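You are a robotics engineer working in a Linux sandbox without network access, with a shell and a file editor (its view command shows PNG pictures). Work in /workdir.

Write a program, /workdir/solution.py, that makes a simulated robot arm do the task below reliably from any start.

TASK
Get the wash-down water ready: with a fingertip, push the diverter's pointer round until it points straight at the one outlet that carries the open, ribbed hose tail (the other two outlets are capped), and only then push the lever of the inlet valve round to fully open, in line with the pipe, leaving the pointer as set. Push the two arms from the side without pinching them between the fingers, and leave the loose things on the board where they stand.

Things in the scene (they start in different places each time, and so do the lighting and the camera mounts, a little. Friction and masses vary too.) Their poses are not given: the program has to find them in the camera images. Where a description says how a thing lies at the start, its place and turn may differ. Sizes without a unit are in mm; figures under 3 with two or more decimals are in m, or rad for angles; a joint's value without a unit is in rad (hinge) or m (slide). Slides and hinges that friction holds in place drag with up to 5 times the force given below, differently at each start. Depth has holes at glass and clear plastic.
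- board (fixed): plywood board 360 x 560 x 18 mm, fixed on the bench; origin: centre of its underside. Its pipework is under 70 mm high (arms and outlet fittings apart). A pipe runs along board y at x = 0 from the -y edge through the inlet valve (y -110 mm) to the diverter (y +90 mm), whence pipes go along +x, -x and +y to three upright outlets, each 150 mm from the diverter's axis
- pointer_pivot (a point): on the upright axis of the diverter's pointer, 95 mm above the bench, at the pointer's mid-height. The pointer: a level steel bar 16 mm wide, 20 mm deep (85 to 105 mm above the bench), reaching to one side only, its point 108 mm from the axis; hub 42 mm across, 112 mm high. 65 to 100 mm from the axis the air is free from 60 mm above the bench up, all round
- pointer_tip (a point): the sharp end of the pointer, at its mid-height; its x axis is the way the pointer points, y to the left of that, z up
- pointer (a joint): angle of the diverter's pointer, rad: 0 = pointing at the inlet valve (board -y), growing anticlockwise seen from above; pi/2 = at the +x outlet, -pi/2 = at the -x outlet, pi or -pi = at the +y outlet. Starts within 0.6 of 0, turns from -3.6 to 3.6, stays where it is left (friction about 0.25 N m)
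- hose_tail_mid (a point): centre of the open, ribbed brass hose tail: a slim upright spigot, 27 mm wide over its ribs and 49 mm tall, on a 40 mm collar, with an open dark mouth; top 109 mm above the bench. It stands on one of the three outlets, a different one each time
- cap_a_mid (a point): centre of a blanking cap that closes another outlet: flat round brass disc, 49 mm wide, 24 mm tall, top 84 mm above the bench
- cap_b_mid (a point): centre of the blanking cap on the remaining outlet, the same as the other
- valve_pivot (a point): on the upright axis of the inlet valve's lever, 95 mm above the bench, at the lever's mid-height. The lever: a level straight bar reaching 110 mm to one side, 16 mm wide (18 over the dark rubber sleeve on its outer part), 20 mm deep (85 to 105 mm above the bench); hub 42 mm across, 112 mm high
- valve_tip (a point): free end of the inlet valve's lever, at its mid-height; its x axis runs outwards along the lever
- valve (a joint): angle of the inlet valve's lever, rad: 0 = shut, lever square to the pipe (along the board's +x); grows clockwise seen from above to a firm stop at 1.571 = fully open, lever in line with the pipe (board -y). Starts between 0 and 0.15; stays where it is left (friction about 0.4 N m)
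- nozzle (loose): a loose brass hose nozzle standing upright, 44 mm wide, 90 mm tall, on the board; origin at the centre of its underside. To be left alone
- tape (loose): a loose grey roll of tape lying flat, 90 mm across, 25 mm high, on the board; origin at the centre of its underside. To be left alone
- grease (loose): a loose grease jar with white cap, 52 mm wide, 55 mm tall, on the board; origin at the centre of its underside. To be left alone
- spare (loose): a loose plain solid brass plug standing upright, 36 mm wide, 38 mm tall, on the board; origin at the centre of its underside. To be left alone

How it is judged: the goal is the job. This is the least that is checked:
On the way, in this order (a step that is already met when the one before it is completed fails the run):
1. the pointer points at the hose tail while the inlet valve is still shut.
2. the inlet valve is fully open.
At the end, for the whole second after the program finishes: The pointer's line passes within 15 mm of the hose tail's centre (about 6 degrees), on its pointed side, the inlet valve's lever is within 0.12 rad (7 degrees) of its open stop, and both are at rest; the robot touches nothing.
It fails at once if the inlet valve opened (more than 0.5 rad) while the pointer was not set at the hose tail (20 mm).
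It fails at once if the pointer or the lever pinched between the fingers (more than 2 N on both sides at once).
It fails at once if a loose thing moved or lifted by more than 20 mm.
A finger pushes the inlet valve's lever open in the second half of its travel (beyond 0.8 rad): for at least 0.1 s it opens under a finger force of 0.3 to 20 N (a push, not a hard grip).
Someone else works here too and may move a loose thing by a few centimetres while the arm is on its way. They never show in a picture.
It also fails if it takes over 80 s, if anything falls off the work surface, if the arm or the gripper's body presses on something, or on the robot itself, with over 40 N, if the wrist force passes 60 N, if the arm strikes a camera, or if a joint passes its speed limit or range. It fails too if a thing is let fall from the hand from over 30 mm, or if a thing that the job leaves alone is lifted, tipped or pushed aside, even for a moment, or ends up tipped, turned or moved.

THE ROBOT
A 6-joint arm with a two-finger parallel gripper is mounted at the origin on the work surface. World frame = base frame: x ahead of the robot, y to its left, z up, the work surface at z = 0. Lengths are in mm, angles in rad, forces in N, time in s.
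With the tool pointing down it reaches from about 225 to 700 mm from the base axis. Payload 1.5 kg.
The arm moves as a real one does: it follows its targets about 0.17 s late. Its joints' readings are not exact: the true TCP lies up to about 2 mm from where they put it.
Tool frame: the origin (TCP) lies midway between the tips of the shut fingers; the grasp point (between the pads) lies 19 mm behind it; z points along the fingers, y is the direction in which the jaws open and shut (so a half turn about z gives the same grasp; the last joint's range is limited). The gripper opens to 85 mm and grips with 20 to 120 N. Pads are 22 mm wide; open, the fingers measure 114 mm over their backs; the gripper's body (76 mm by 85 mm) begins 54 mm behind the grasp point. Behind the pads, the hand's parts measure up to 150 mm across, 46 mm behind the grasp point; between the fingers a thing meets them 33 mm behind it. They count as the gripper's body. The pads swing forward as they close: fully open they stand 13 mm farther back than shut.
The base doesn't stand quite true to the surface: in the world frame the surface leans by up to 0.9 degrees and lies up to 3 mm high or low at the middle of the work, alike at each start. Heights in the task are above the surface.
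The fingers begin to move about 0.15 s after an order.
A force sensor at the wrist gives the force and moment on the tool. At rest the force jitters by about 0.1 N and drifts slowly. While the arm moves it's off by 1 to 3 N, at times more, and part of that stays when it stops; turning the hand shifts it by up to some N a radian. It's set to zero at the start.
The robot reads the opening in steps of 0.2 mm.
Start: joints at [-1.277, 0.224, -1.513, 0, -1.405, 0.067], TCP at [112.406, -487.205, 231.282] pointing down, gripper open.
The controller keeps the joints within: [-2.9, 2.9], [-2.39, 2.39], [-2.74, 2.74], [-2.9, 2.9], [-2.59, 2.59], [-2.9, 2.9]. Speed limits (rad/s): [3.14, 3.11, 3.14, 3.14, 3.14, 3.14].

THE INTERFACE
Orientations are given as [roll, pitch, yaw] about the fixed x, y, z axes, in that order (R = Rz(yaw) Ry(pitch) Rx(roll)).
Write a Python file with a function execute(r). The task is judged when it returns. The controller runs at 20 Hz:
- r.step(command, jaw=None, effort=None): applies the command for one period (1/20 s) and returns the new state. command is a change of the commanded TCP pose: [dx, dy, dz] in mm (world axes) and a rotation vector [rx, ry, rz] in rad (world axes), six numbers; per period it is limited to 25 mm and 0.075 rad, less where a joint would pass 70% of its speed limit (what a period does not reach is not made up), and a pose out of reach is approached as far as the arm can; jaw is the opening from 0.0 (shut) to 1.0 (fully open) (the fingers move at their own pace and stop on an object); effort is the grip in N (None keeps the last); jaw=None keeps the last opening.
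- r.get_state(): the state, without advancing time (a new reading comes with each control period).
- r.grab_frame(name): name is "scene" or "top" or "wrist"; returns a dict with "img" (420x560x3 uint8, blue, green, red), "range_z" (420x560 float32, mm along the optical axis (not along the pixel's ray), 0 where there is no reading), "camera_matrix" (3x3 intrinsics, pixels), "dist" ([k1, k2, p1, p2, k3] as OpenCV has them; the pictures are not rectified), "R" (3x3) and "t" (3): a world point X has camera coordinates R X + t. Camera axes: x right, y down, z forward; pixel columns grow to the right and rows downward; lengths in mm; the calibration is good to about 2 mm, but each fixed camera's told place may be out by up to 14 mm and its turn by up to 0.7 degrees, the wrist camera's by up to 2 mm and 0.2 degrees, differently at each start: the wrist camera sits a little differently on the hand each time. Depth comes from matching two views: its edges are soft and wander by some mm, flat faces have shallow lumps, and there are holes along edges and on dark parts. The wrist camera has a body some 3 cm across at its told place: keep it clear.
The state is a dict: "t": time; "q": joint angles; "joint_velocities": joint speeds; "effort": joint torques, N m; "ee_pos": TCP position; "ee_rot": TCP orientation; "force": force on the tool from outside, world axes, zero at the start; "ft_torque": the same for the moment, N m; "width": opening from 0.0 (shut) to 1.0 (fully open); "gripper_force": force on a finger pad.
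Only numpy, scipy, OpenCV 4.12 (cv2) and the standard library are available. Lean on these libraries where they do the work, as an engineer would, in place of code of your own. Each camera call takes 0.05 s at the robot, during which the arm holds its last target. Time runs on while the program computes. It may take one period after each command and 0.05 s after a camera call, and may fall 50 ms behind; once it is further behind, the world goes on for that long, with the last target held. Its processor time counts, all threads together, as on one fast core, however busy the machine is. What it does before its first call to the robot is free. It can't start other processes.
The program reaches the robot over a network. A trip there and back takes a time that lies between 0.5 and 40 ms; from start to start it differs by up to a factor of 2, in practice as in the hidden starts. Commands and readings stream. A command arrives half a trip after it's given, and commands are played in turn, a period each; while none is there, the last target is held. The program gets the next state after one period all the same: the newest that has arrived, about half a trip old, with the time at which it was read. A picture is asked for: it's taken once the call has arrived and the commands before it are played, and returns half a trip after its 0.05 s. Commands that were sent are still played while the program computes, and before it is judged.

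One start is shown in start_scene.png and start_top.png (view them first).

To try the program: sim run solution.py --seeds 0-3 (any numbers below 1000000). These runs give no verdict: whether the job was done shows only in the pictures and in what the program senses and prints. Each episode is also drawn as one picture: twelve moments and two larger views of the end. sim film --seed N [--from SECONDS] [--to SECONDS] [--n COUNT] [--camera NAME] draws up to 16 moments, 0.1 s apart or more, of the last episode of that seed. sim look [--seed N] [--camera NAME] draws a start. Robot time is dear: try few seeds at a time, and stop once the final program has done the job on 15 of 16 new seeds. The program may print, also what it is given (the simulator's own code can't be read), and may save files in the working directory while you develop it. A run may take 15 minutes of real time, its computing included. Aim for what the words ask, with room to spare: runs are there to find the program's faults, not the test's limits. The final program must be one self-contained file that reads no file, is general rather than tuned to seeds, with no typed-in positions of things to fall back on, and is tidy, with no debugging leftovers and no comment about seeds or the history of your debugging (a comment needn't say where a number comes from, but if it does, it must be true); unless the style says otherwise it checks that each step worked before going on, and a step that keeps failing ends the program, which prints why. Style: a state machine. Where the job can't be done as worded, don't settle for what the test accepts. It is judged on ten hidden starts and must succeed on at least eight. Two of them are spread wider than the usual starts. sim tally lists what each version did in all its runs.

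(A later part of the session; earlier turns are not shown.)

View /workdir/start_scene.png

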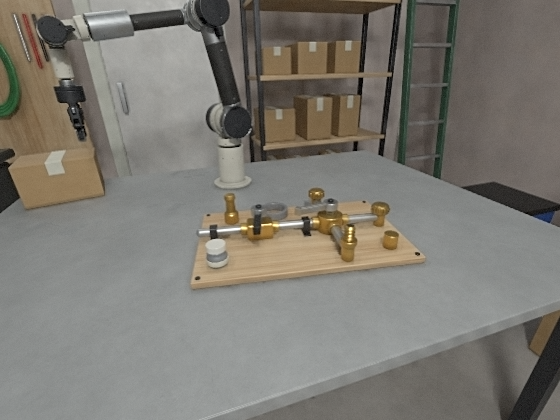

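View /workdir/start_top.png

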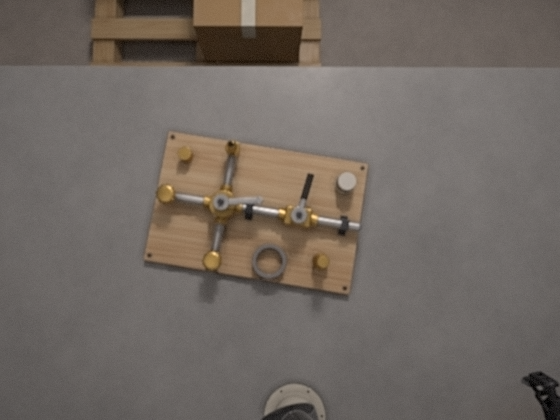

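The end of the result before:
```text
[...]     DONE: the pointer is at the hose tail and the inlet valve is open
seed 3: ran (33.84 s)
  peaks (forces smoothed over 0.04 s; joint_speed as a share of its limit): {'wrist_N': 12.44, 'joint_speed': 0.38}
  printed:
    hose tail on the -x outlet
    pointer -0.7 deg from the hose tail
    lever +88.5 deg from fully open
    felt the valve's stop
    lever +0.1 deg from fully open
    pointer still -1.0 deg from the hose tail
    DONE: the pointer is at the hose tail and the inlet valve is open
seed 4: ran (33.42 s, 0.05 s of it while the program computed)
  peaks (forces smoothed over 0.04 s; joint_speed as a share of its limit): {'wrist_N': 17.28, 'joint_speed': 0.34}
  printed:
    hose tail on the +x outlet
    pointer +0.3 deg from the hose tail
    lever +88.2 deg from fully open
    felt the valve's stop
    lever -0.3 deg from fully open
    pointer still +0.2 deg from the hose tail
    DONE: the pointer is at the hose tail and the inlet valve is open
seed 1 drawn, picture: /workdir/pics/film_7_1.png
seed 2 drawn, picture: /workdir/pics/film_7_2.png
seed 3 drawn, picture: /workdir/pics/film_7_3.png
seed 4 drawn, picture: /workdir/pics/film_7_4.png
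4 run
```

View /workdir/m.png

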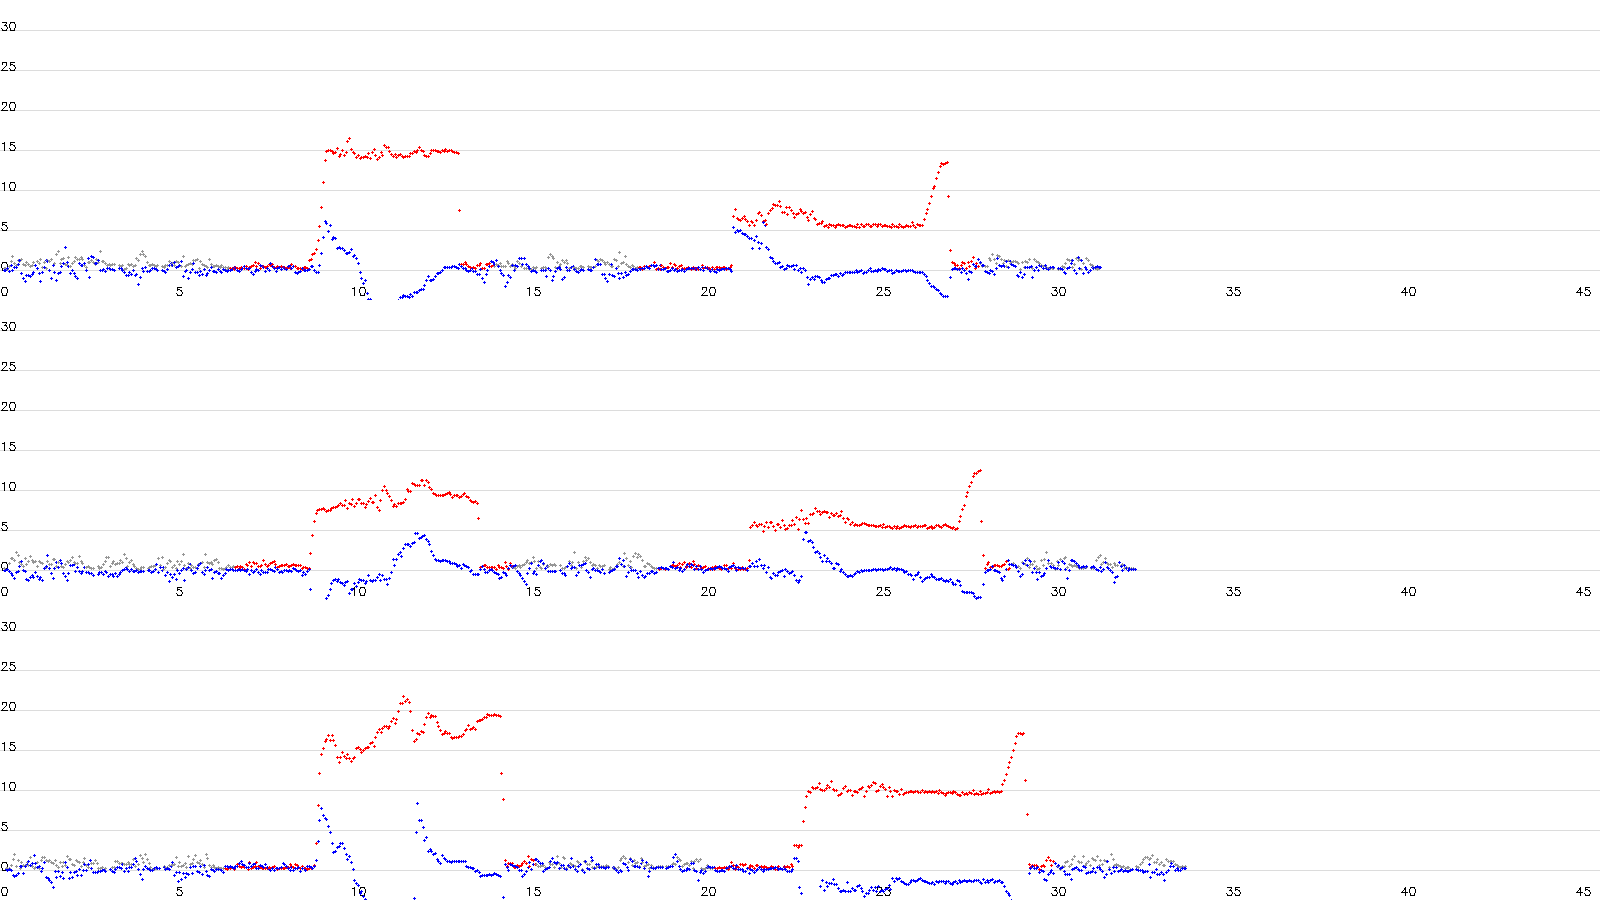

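```bash
cd /workdir; sim film --seed 3 --from 22 --to 30 --n 6 --camera wrist; python3 -c "
import cv2,glob,os,numpy as np
p=max(glob.glob('pics/part*'),key=os.path.getmtime)
cv2.imwrite('m.png',np.vstack([cv2.imread(p)]+[cv2.imread(f'pics/film_7_{i}.png')[675:] for i in(2,3)]))"
```

View /workdir/m.png

```text
picture: /workdir/pics/part_1_3.png
```

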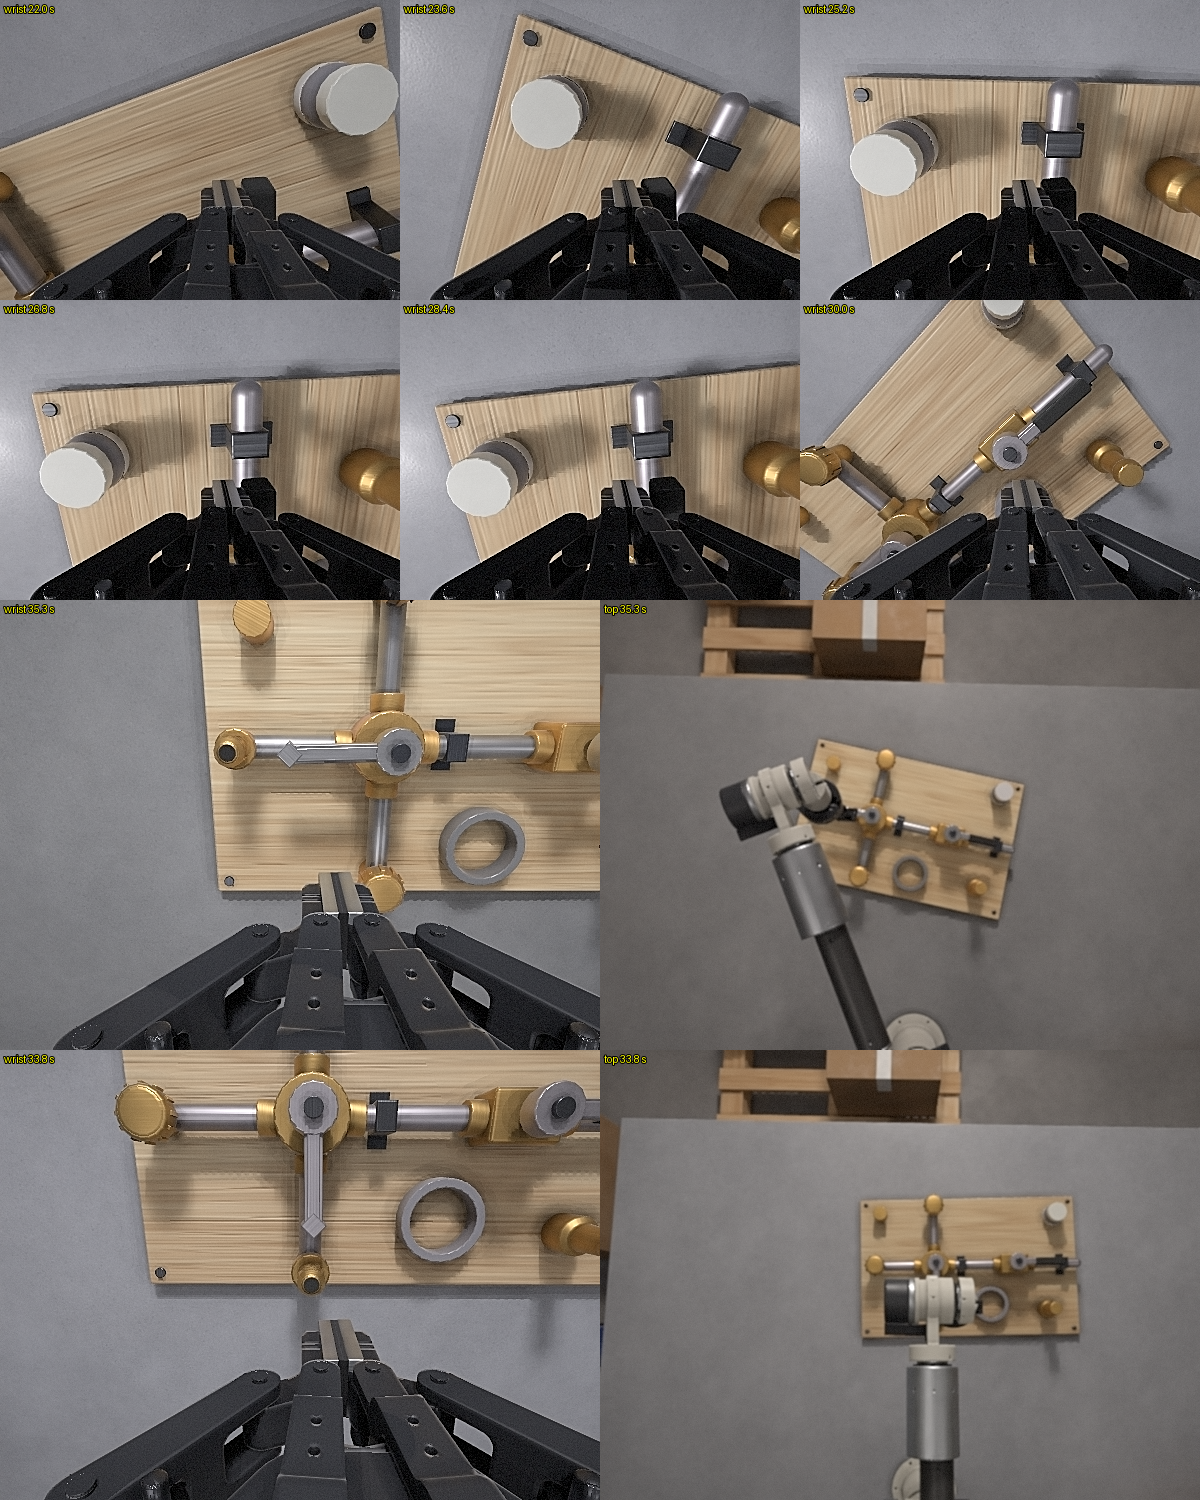

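```bash
cd /workdir; sim run solution.py --seeds 101-108 | grep -v drawn
```

```text
seed 101: ran (33.85 s)
  peaks (forces smoothed over 0.04 s; joint_speed as a share of its limit): {'wrist_N': 17.12, 'joint_speed': 0.4}
  printed:
    hose tail on the -x outlet
    pointer -0.5 deg from the hose tail
    lever +87.1 deg from fully open
    felt the valve's stop
    lever -0.2 deg from fully open
    pointer still -0.8 deg from the hose tail
    DONE: the pointer is at the hose tail and the inlet valve is open
seed 102: ran (35.79 s, 0.07 s of it while the program computed)
  peaks (forces smoothed over 0.04 s; joint_speed as a share of its limit): {'wrist_N': 17.08, 'joint_speed': 0.46}
  printed:
    hose tail on the +y outlet
    pointer +1.3 deg from the hose tail
    lever +87.8 deg from fully open
    felt the valve's stop
    lever -0.4 deg from fully open
    pointer still +1.6 deg from the hose tail
    DONE: the pointer is at the hose tail and the inlet valve is open
seed 103: ran (32.02 s)
  peaks (forces smoothed over 0.04 s; joint_speed as a share of its limit): {'wrist_N': 17.09, 'joint_speed': 0.33}
  printed:
    hose tail on the +x outlet
    pointer +0.9 deg from the hose tail
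    lever +88.4 deg from fully open
    felt the valve's stop
    lever +0.3 deg from fully open
    pointer still +0.8 deg from the hose tail
    DONE: the pointer is at the hose tail and the inlet valve is open
seed 104: ran (35.81 s, 0.06 s of it while the program computed)
  peaks (forces smoothed over 0.04 s; joint_speed as a share of its limit): {'wrist_N': 22.55, 'joint_speed': 0.44}
  printed:
    hose tail on the +y outlet
    pointer +0.2 deg from the hose tail
    lever +83.8 deg from fully open
    felt the valve's stop
    lever +0.0 deg from fully open
    pointer still +0.8 deg from the hose tail
    DONE: the pointer is at the hose tail and the inlet valve is open
seed 105: ran (41.28 s)
  peaks (forces smoothed over 0.04 s; joint_speed as a share of its limit): {'wrist_N': 17.21, 'joint_speed': 0.4}
  printed:
    hose tail on the -x outlet
    pointer -1.9 deg from the hose tail
    pointer +0.4 deg from the hose tail
    lever +84.6 deg from fully open
    felt the valve's stop
    lever +0.0 deg from fully open
    pointer still +0.5 deg from the hose tail
    DONE: the pointer is at the hose tail and the inlet valve is open
seed 106: ran (35.47 s)
  peaks (forces smoothed over 0.04 s; joint_speed as a share of its limit): {'wrist_N': 17.39, 'joint_speed': 0.44}
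  printed:
    hose tail on the +y outlet
    pointer +1.1 deg from the hose tail
    lever +81.8 deg from fully open
    felt the valve's stop
    lever -0.0 deg from fully open
    pointer still +1.5 deg from the hose tail
    DONE: the pointer is at the hose tail and the inlet valve is open
seed 107: ran (34.57 s)
  peaks (forces smoothed over 0.04 s; joint_speed as a share of its limit): {'wrist_N': 17.44, 'joint_speed': 0.36}
  printed:
    hose tail on the +x outlet
    pointer +0.3 deg from the hose tail
    lever +87.1 deg from fully open
    felt the valve's stop
    lever +0.0 deg from fully open
    pointer still +0.3 deg from the hose tail
    DONE: the pointer is at the hose tail and the inlet valve is open
seed 108: ran (33.5 s, 0.06 s of it while the program computed)
  peaks (forces smoothed over 0.04 s; joint_speed as a share of its limit): {'wrist_N': 13.88, 'joint_speed': 0.35}
  printed:
    hose tail on the +x outlet
    pointer +0.3 deg from the hose tail
    lever +87.2 deg from fully open
    felt the valve's stop
    lever +0.0 deg from fully open
    pointer still +0.4 deg from the hose tail
    DONE: the pointer is at the hose tail and the inlet valve is open
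8 run
```

```bash
cd /workdir; sim run solution.py --seeds 109-116 | grep -v drawn; sim tally; python3 -c "
import cv2,glob,numpy as np
I=[cv2.resize(cv2.imread(glob.glob(f'pics/film_*_{s}.png')[0])[675:],(900,338),interpolation=cv2.INTER_AREA) for s in range(101,117)]
for k in(0,1):cv2.imwrite(f'e{k}.png',np.vstack([np.hstack(I[i:i+2]) for i in range(8*k,8*k+8,2)]))"
```

View /workdir/e0.png

View /workdir/e1.png

```text
seed 109: ran (41.68 s, 0.07 s of it while the program computed)
  peaks (forces smoothed over 0.04 s; joint_speed as a share of its limit): {'wrist_N': 16.83, 'joint_speed': 0.35}
  printed:
    hose tail on the +x outlet
    pointer +2.3 deg from the hose tail
    pointer +0.1 deg from the hose tail
    lever +88.1 deg from fully open
    felt the valve's stop
    lever +0.5 deg from fully open
    pointer still -0.2 deg from the hose tail
    DONE: the pointer is at the hose tail and the inlet valve is open
seed 110: ran (35.73 s, 0.07 s of it while the program computed)
  peaks (forces smoothed over 0.04 s; joint_speed as a share of its limit): {'wrist_N': 21.14, 'joint_speed': 0.37}
  printed:
    hose tail on the +y outlet
    pointer -0.4 deg from the hose tail
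    lever +87.8 deg from fully open
    felt the valve's stop
    lever +0.1 deg from fully open
    pointer still -0.2 deg from the hose tail
    DONE: the pointer is at the hose tail and the inlet valve is open
seed 111: ran (32.27 s)
  peaks (forces smoothed over 0.04 s; joint_speed as a share of its limit): {'wrist_N': 17.23, 'joint_speed': 0.39}
  printed:
    hose tail on the -x outlet
    pointer -0.4 deg from the hose tail
    lever +89.3 deg from fully open
    felt the valve's stop
    lever +0.1 deg from fully open
    pointer still -0.9 deg from the hose tail
    DONE: the pointer is at the hose tail and the inlet valve is open
seed 112: ran (36.63 s, 0.06 s of it while the program computed)
  peaks (forces smoothed over 0.04 s; joint_speed as a share of its limit): {'wrist_N': 21.33, 'joint_speed': 0.38}
  printed:
    hose tail on the +y outlet
    pointer +1.0 deg from the hose tail
    lever +87.9 deg from fully open
    felt the valve's stop
    lever +0.5 deg from fully open
    pointer still +0.8 deg from the hose tail
    DONE: the pointer is at the hose tail and the inlet valve is open
seed 113: ran (33.87 s)
  peaks (forces smoothed over 0.04 s; joint_speed as a share of its limit): {'wrist_N': 18.09, 'joint_speed': 0.39}
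  printed:
    hose tail on the -x outlet
    pointer -0.5 deg from the hose tail
    lever +87.2 deg from fully open
    felt the valve's stop
    lever +0.5 deg from fully open
    pointer still -1.1 deg from the hose tail
    DONE: the pointer is at the hose tail and the inlet valve is open
seed 114: ran (35.0 s)
  peaks (forces smoothed over 0.04 s; joint_speed as a share of its limit): {'wrist_N': 16.58, 'joint_speed': 0.45}
  printed:
    hose tail on the +y outlet
    pointer +0.3 deg from the hose tail
    lever +86.2 deg from fully open
    felt the valve's stop
    lever +0.7 deg from fully open
    pointer still +0.2 deg from the hose tail
    DONE: the pointer is at the hose tail and the inlet valve is open
seed 115: ran (34.28 s)
  peaks (forces smoothed over 0.04 s; joint_speed as a share of its limit): {'wrist_N': 16.94, 'joint_speed': 0.4}
  printed:
    hose tail on the -x outlet
    pointer +0.3 deg from the hose tail
    lever +87.6 deg from fully open
    felt the valve's stop
    lever +0.1 deg from fully open
    pointer still +0.3 deg from the hose tail
    DONE: the pointer is at the hose tail and the inlet valve is open
seed 116: ran (34.56 s)
  peaks (forces smoothed over 0.04 s; joint_speed as a share of its limit): {'wrist_N': 17.45, 'joint_speed': 0.38}
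  printed:
    hose tail on the -x outlet
    pointer +0.3 deg from the hose tail
    lever +83.7 deg from fully open
    felt the valve's stop
    lever +0.4 deg from fully open
    pointer still +0.4 deg from the hose tail
    DONE: the pointer is at the hose tail and the inlet valve is open
8 run
version 1, probe.py: 1 runs, on seeds 1; peak wrist force 2 N, highest fall 0 mm, largest shift of a thing to be left alone 0 mm
version 2, dbg.py: 2 runs, on seeds 1-2; peak wrist force 24 N, highest fall 0 mm, largest shift of a thing to be left alone 0 mm
version 3, dbg.py: 4 runs, on seeds 1-4; peak wrist force 22 N, highest fall 0 mm, largest shift of a thing to be left alone 0 mm
version 4, solution.py as it stands: 16 runs, on seeds 101-116; peak wrist force 23 N, highest fall 0 mm, largest shift of a thing to be left alone 0 mm
```

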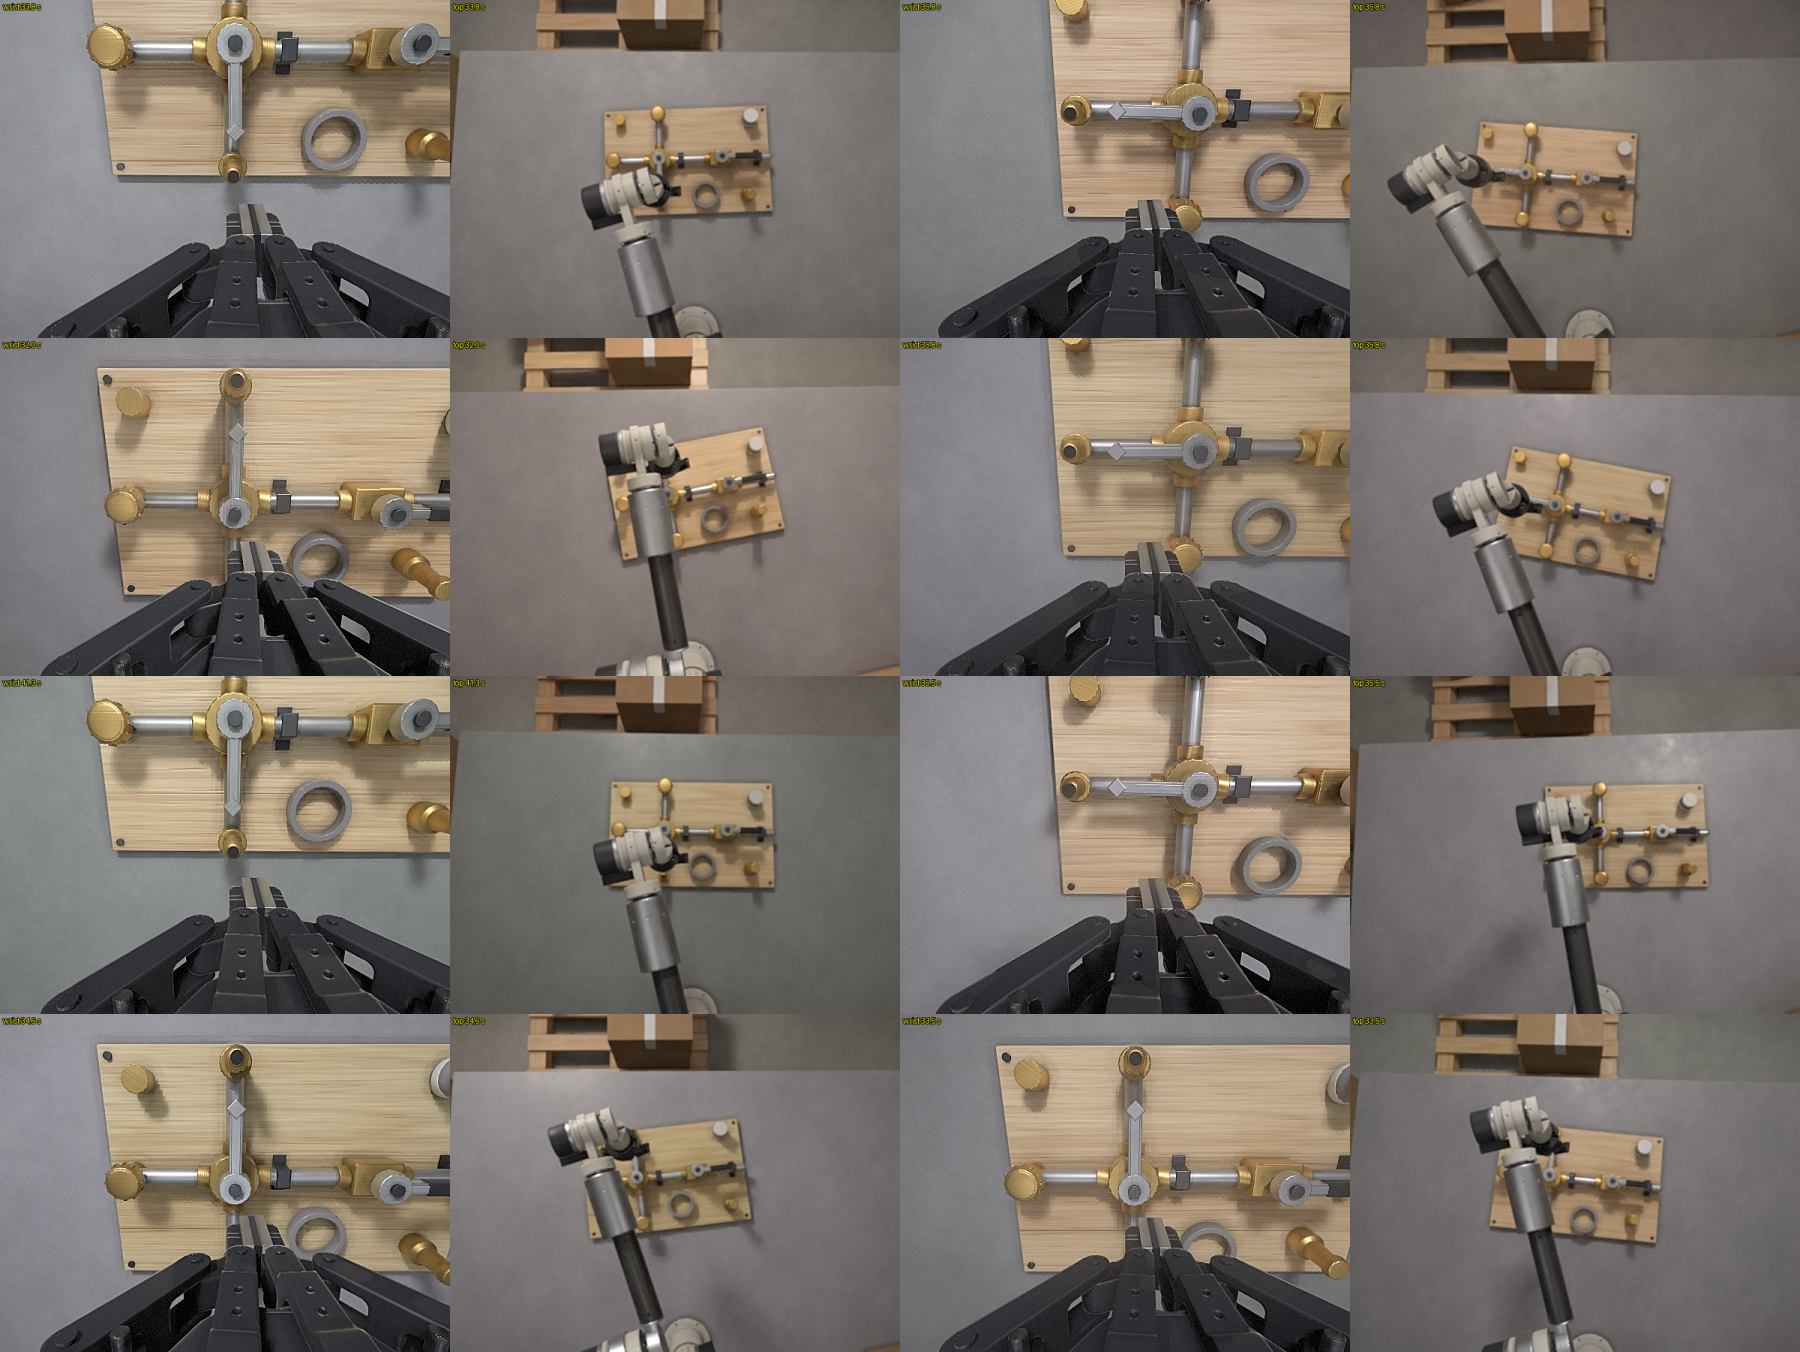

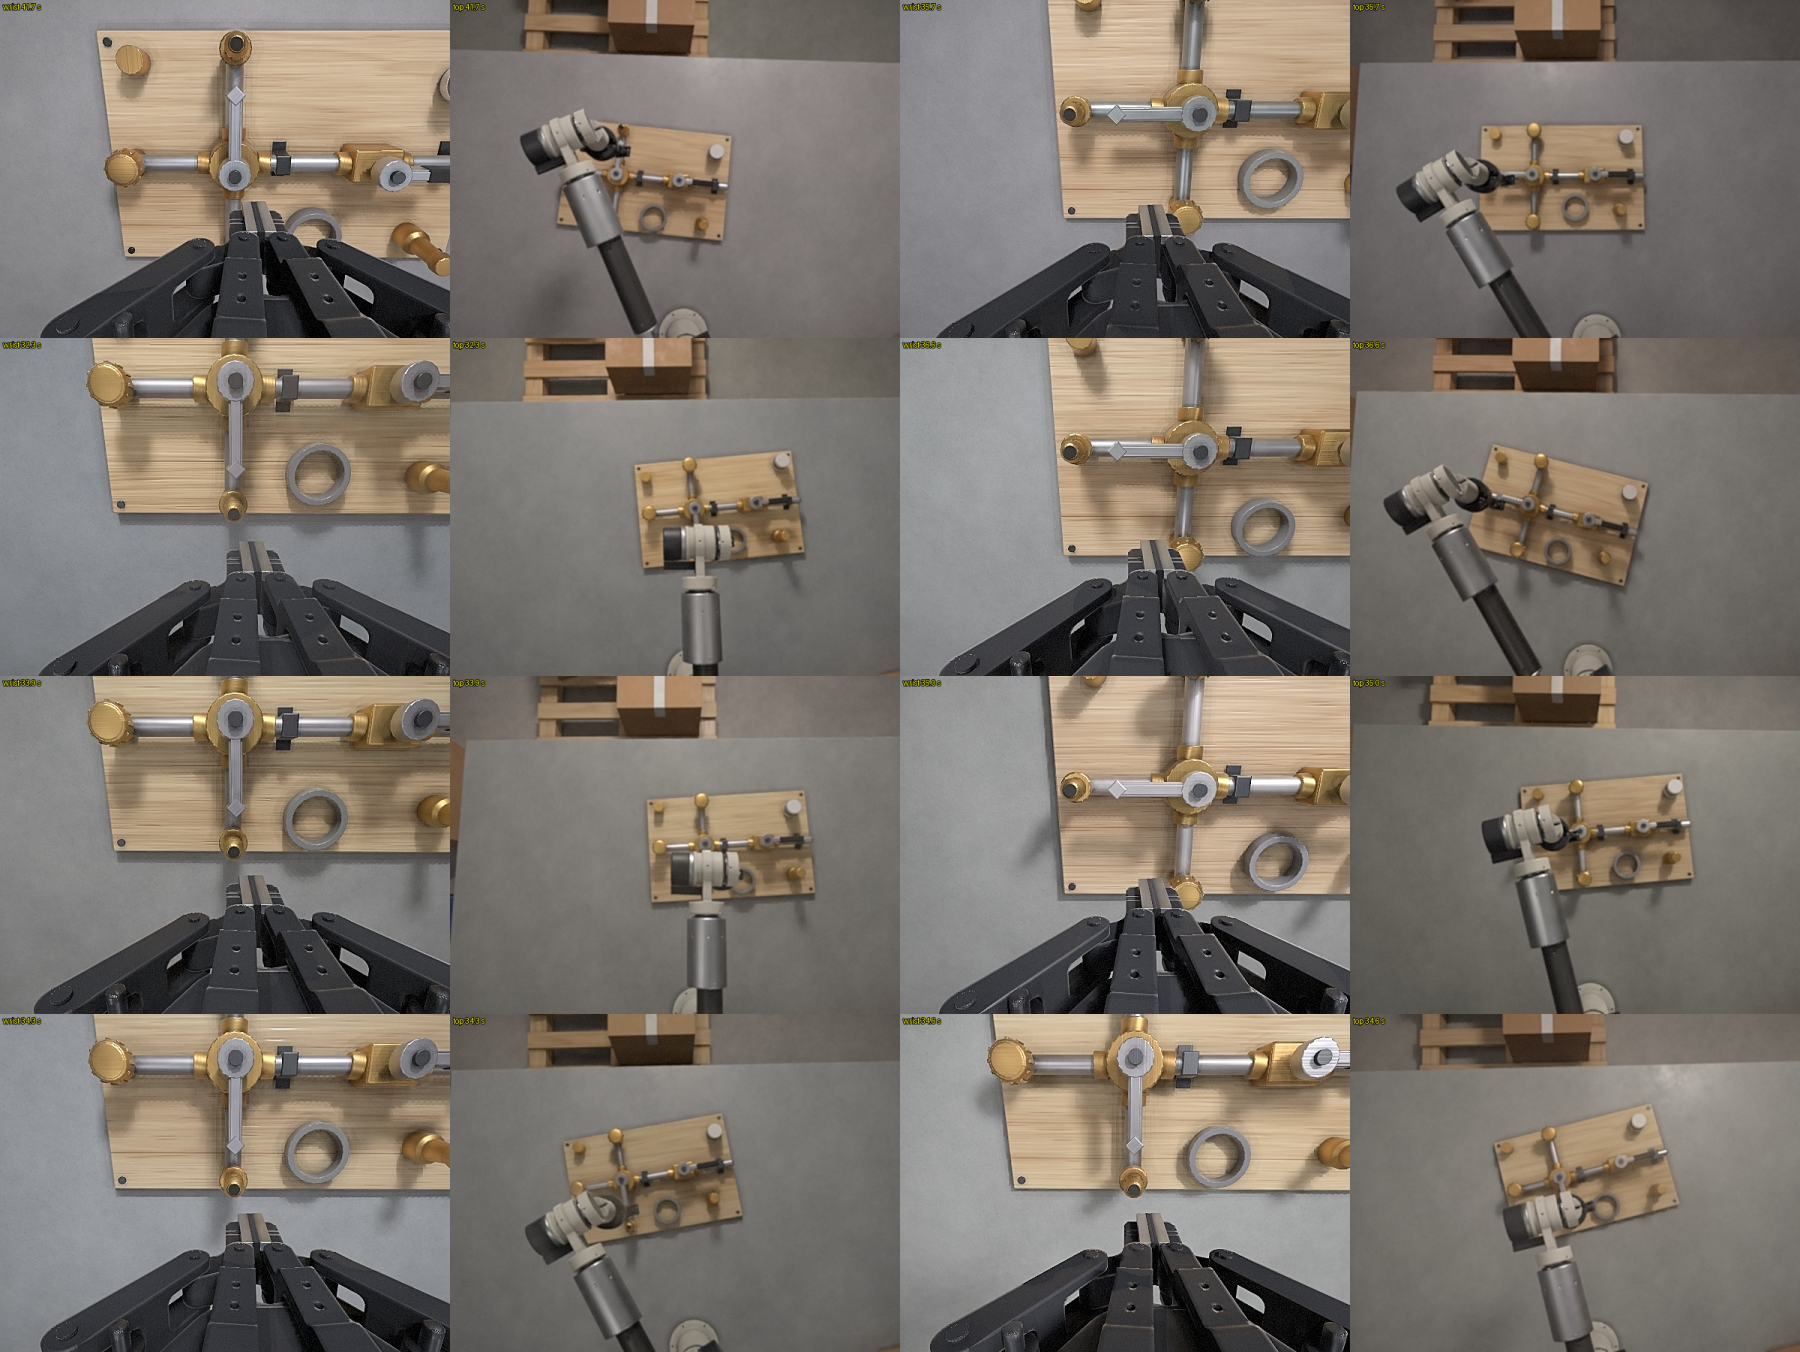

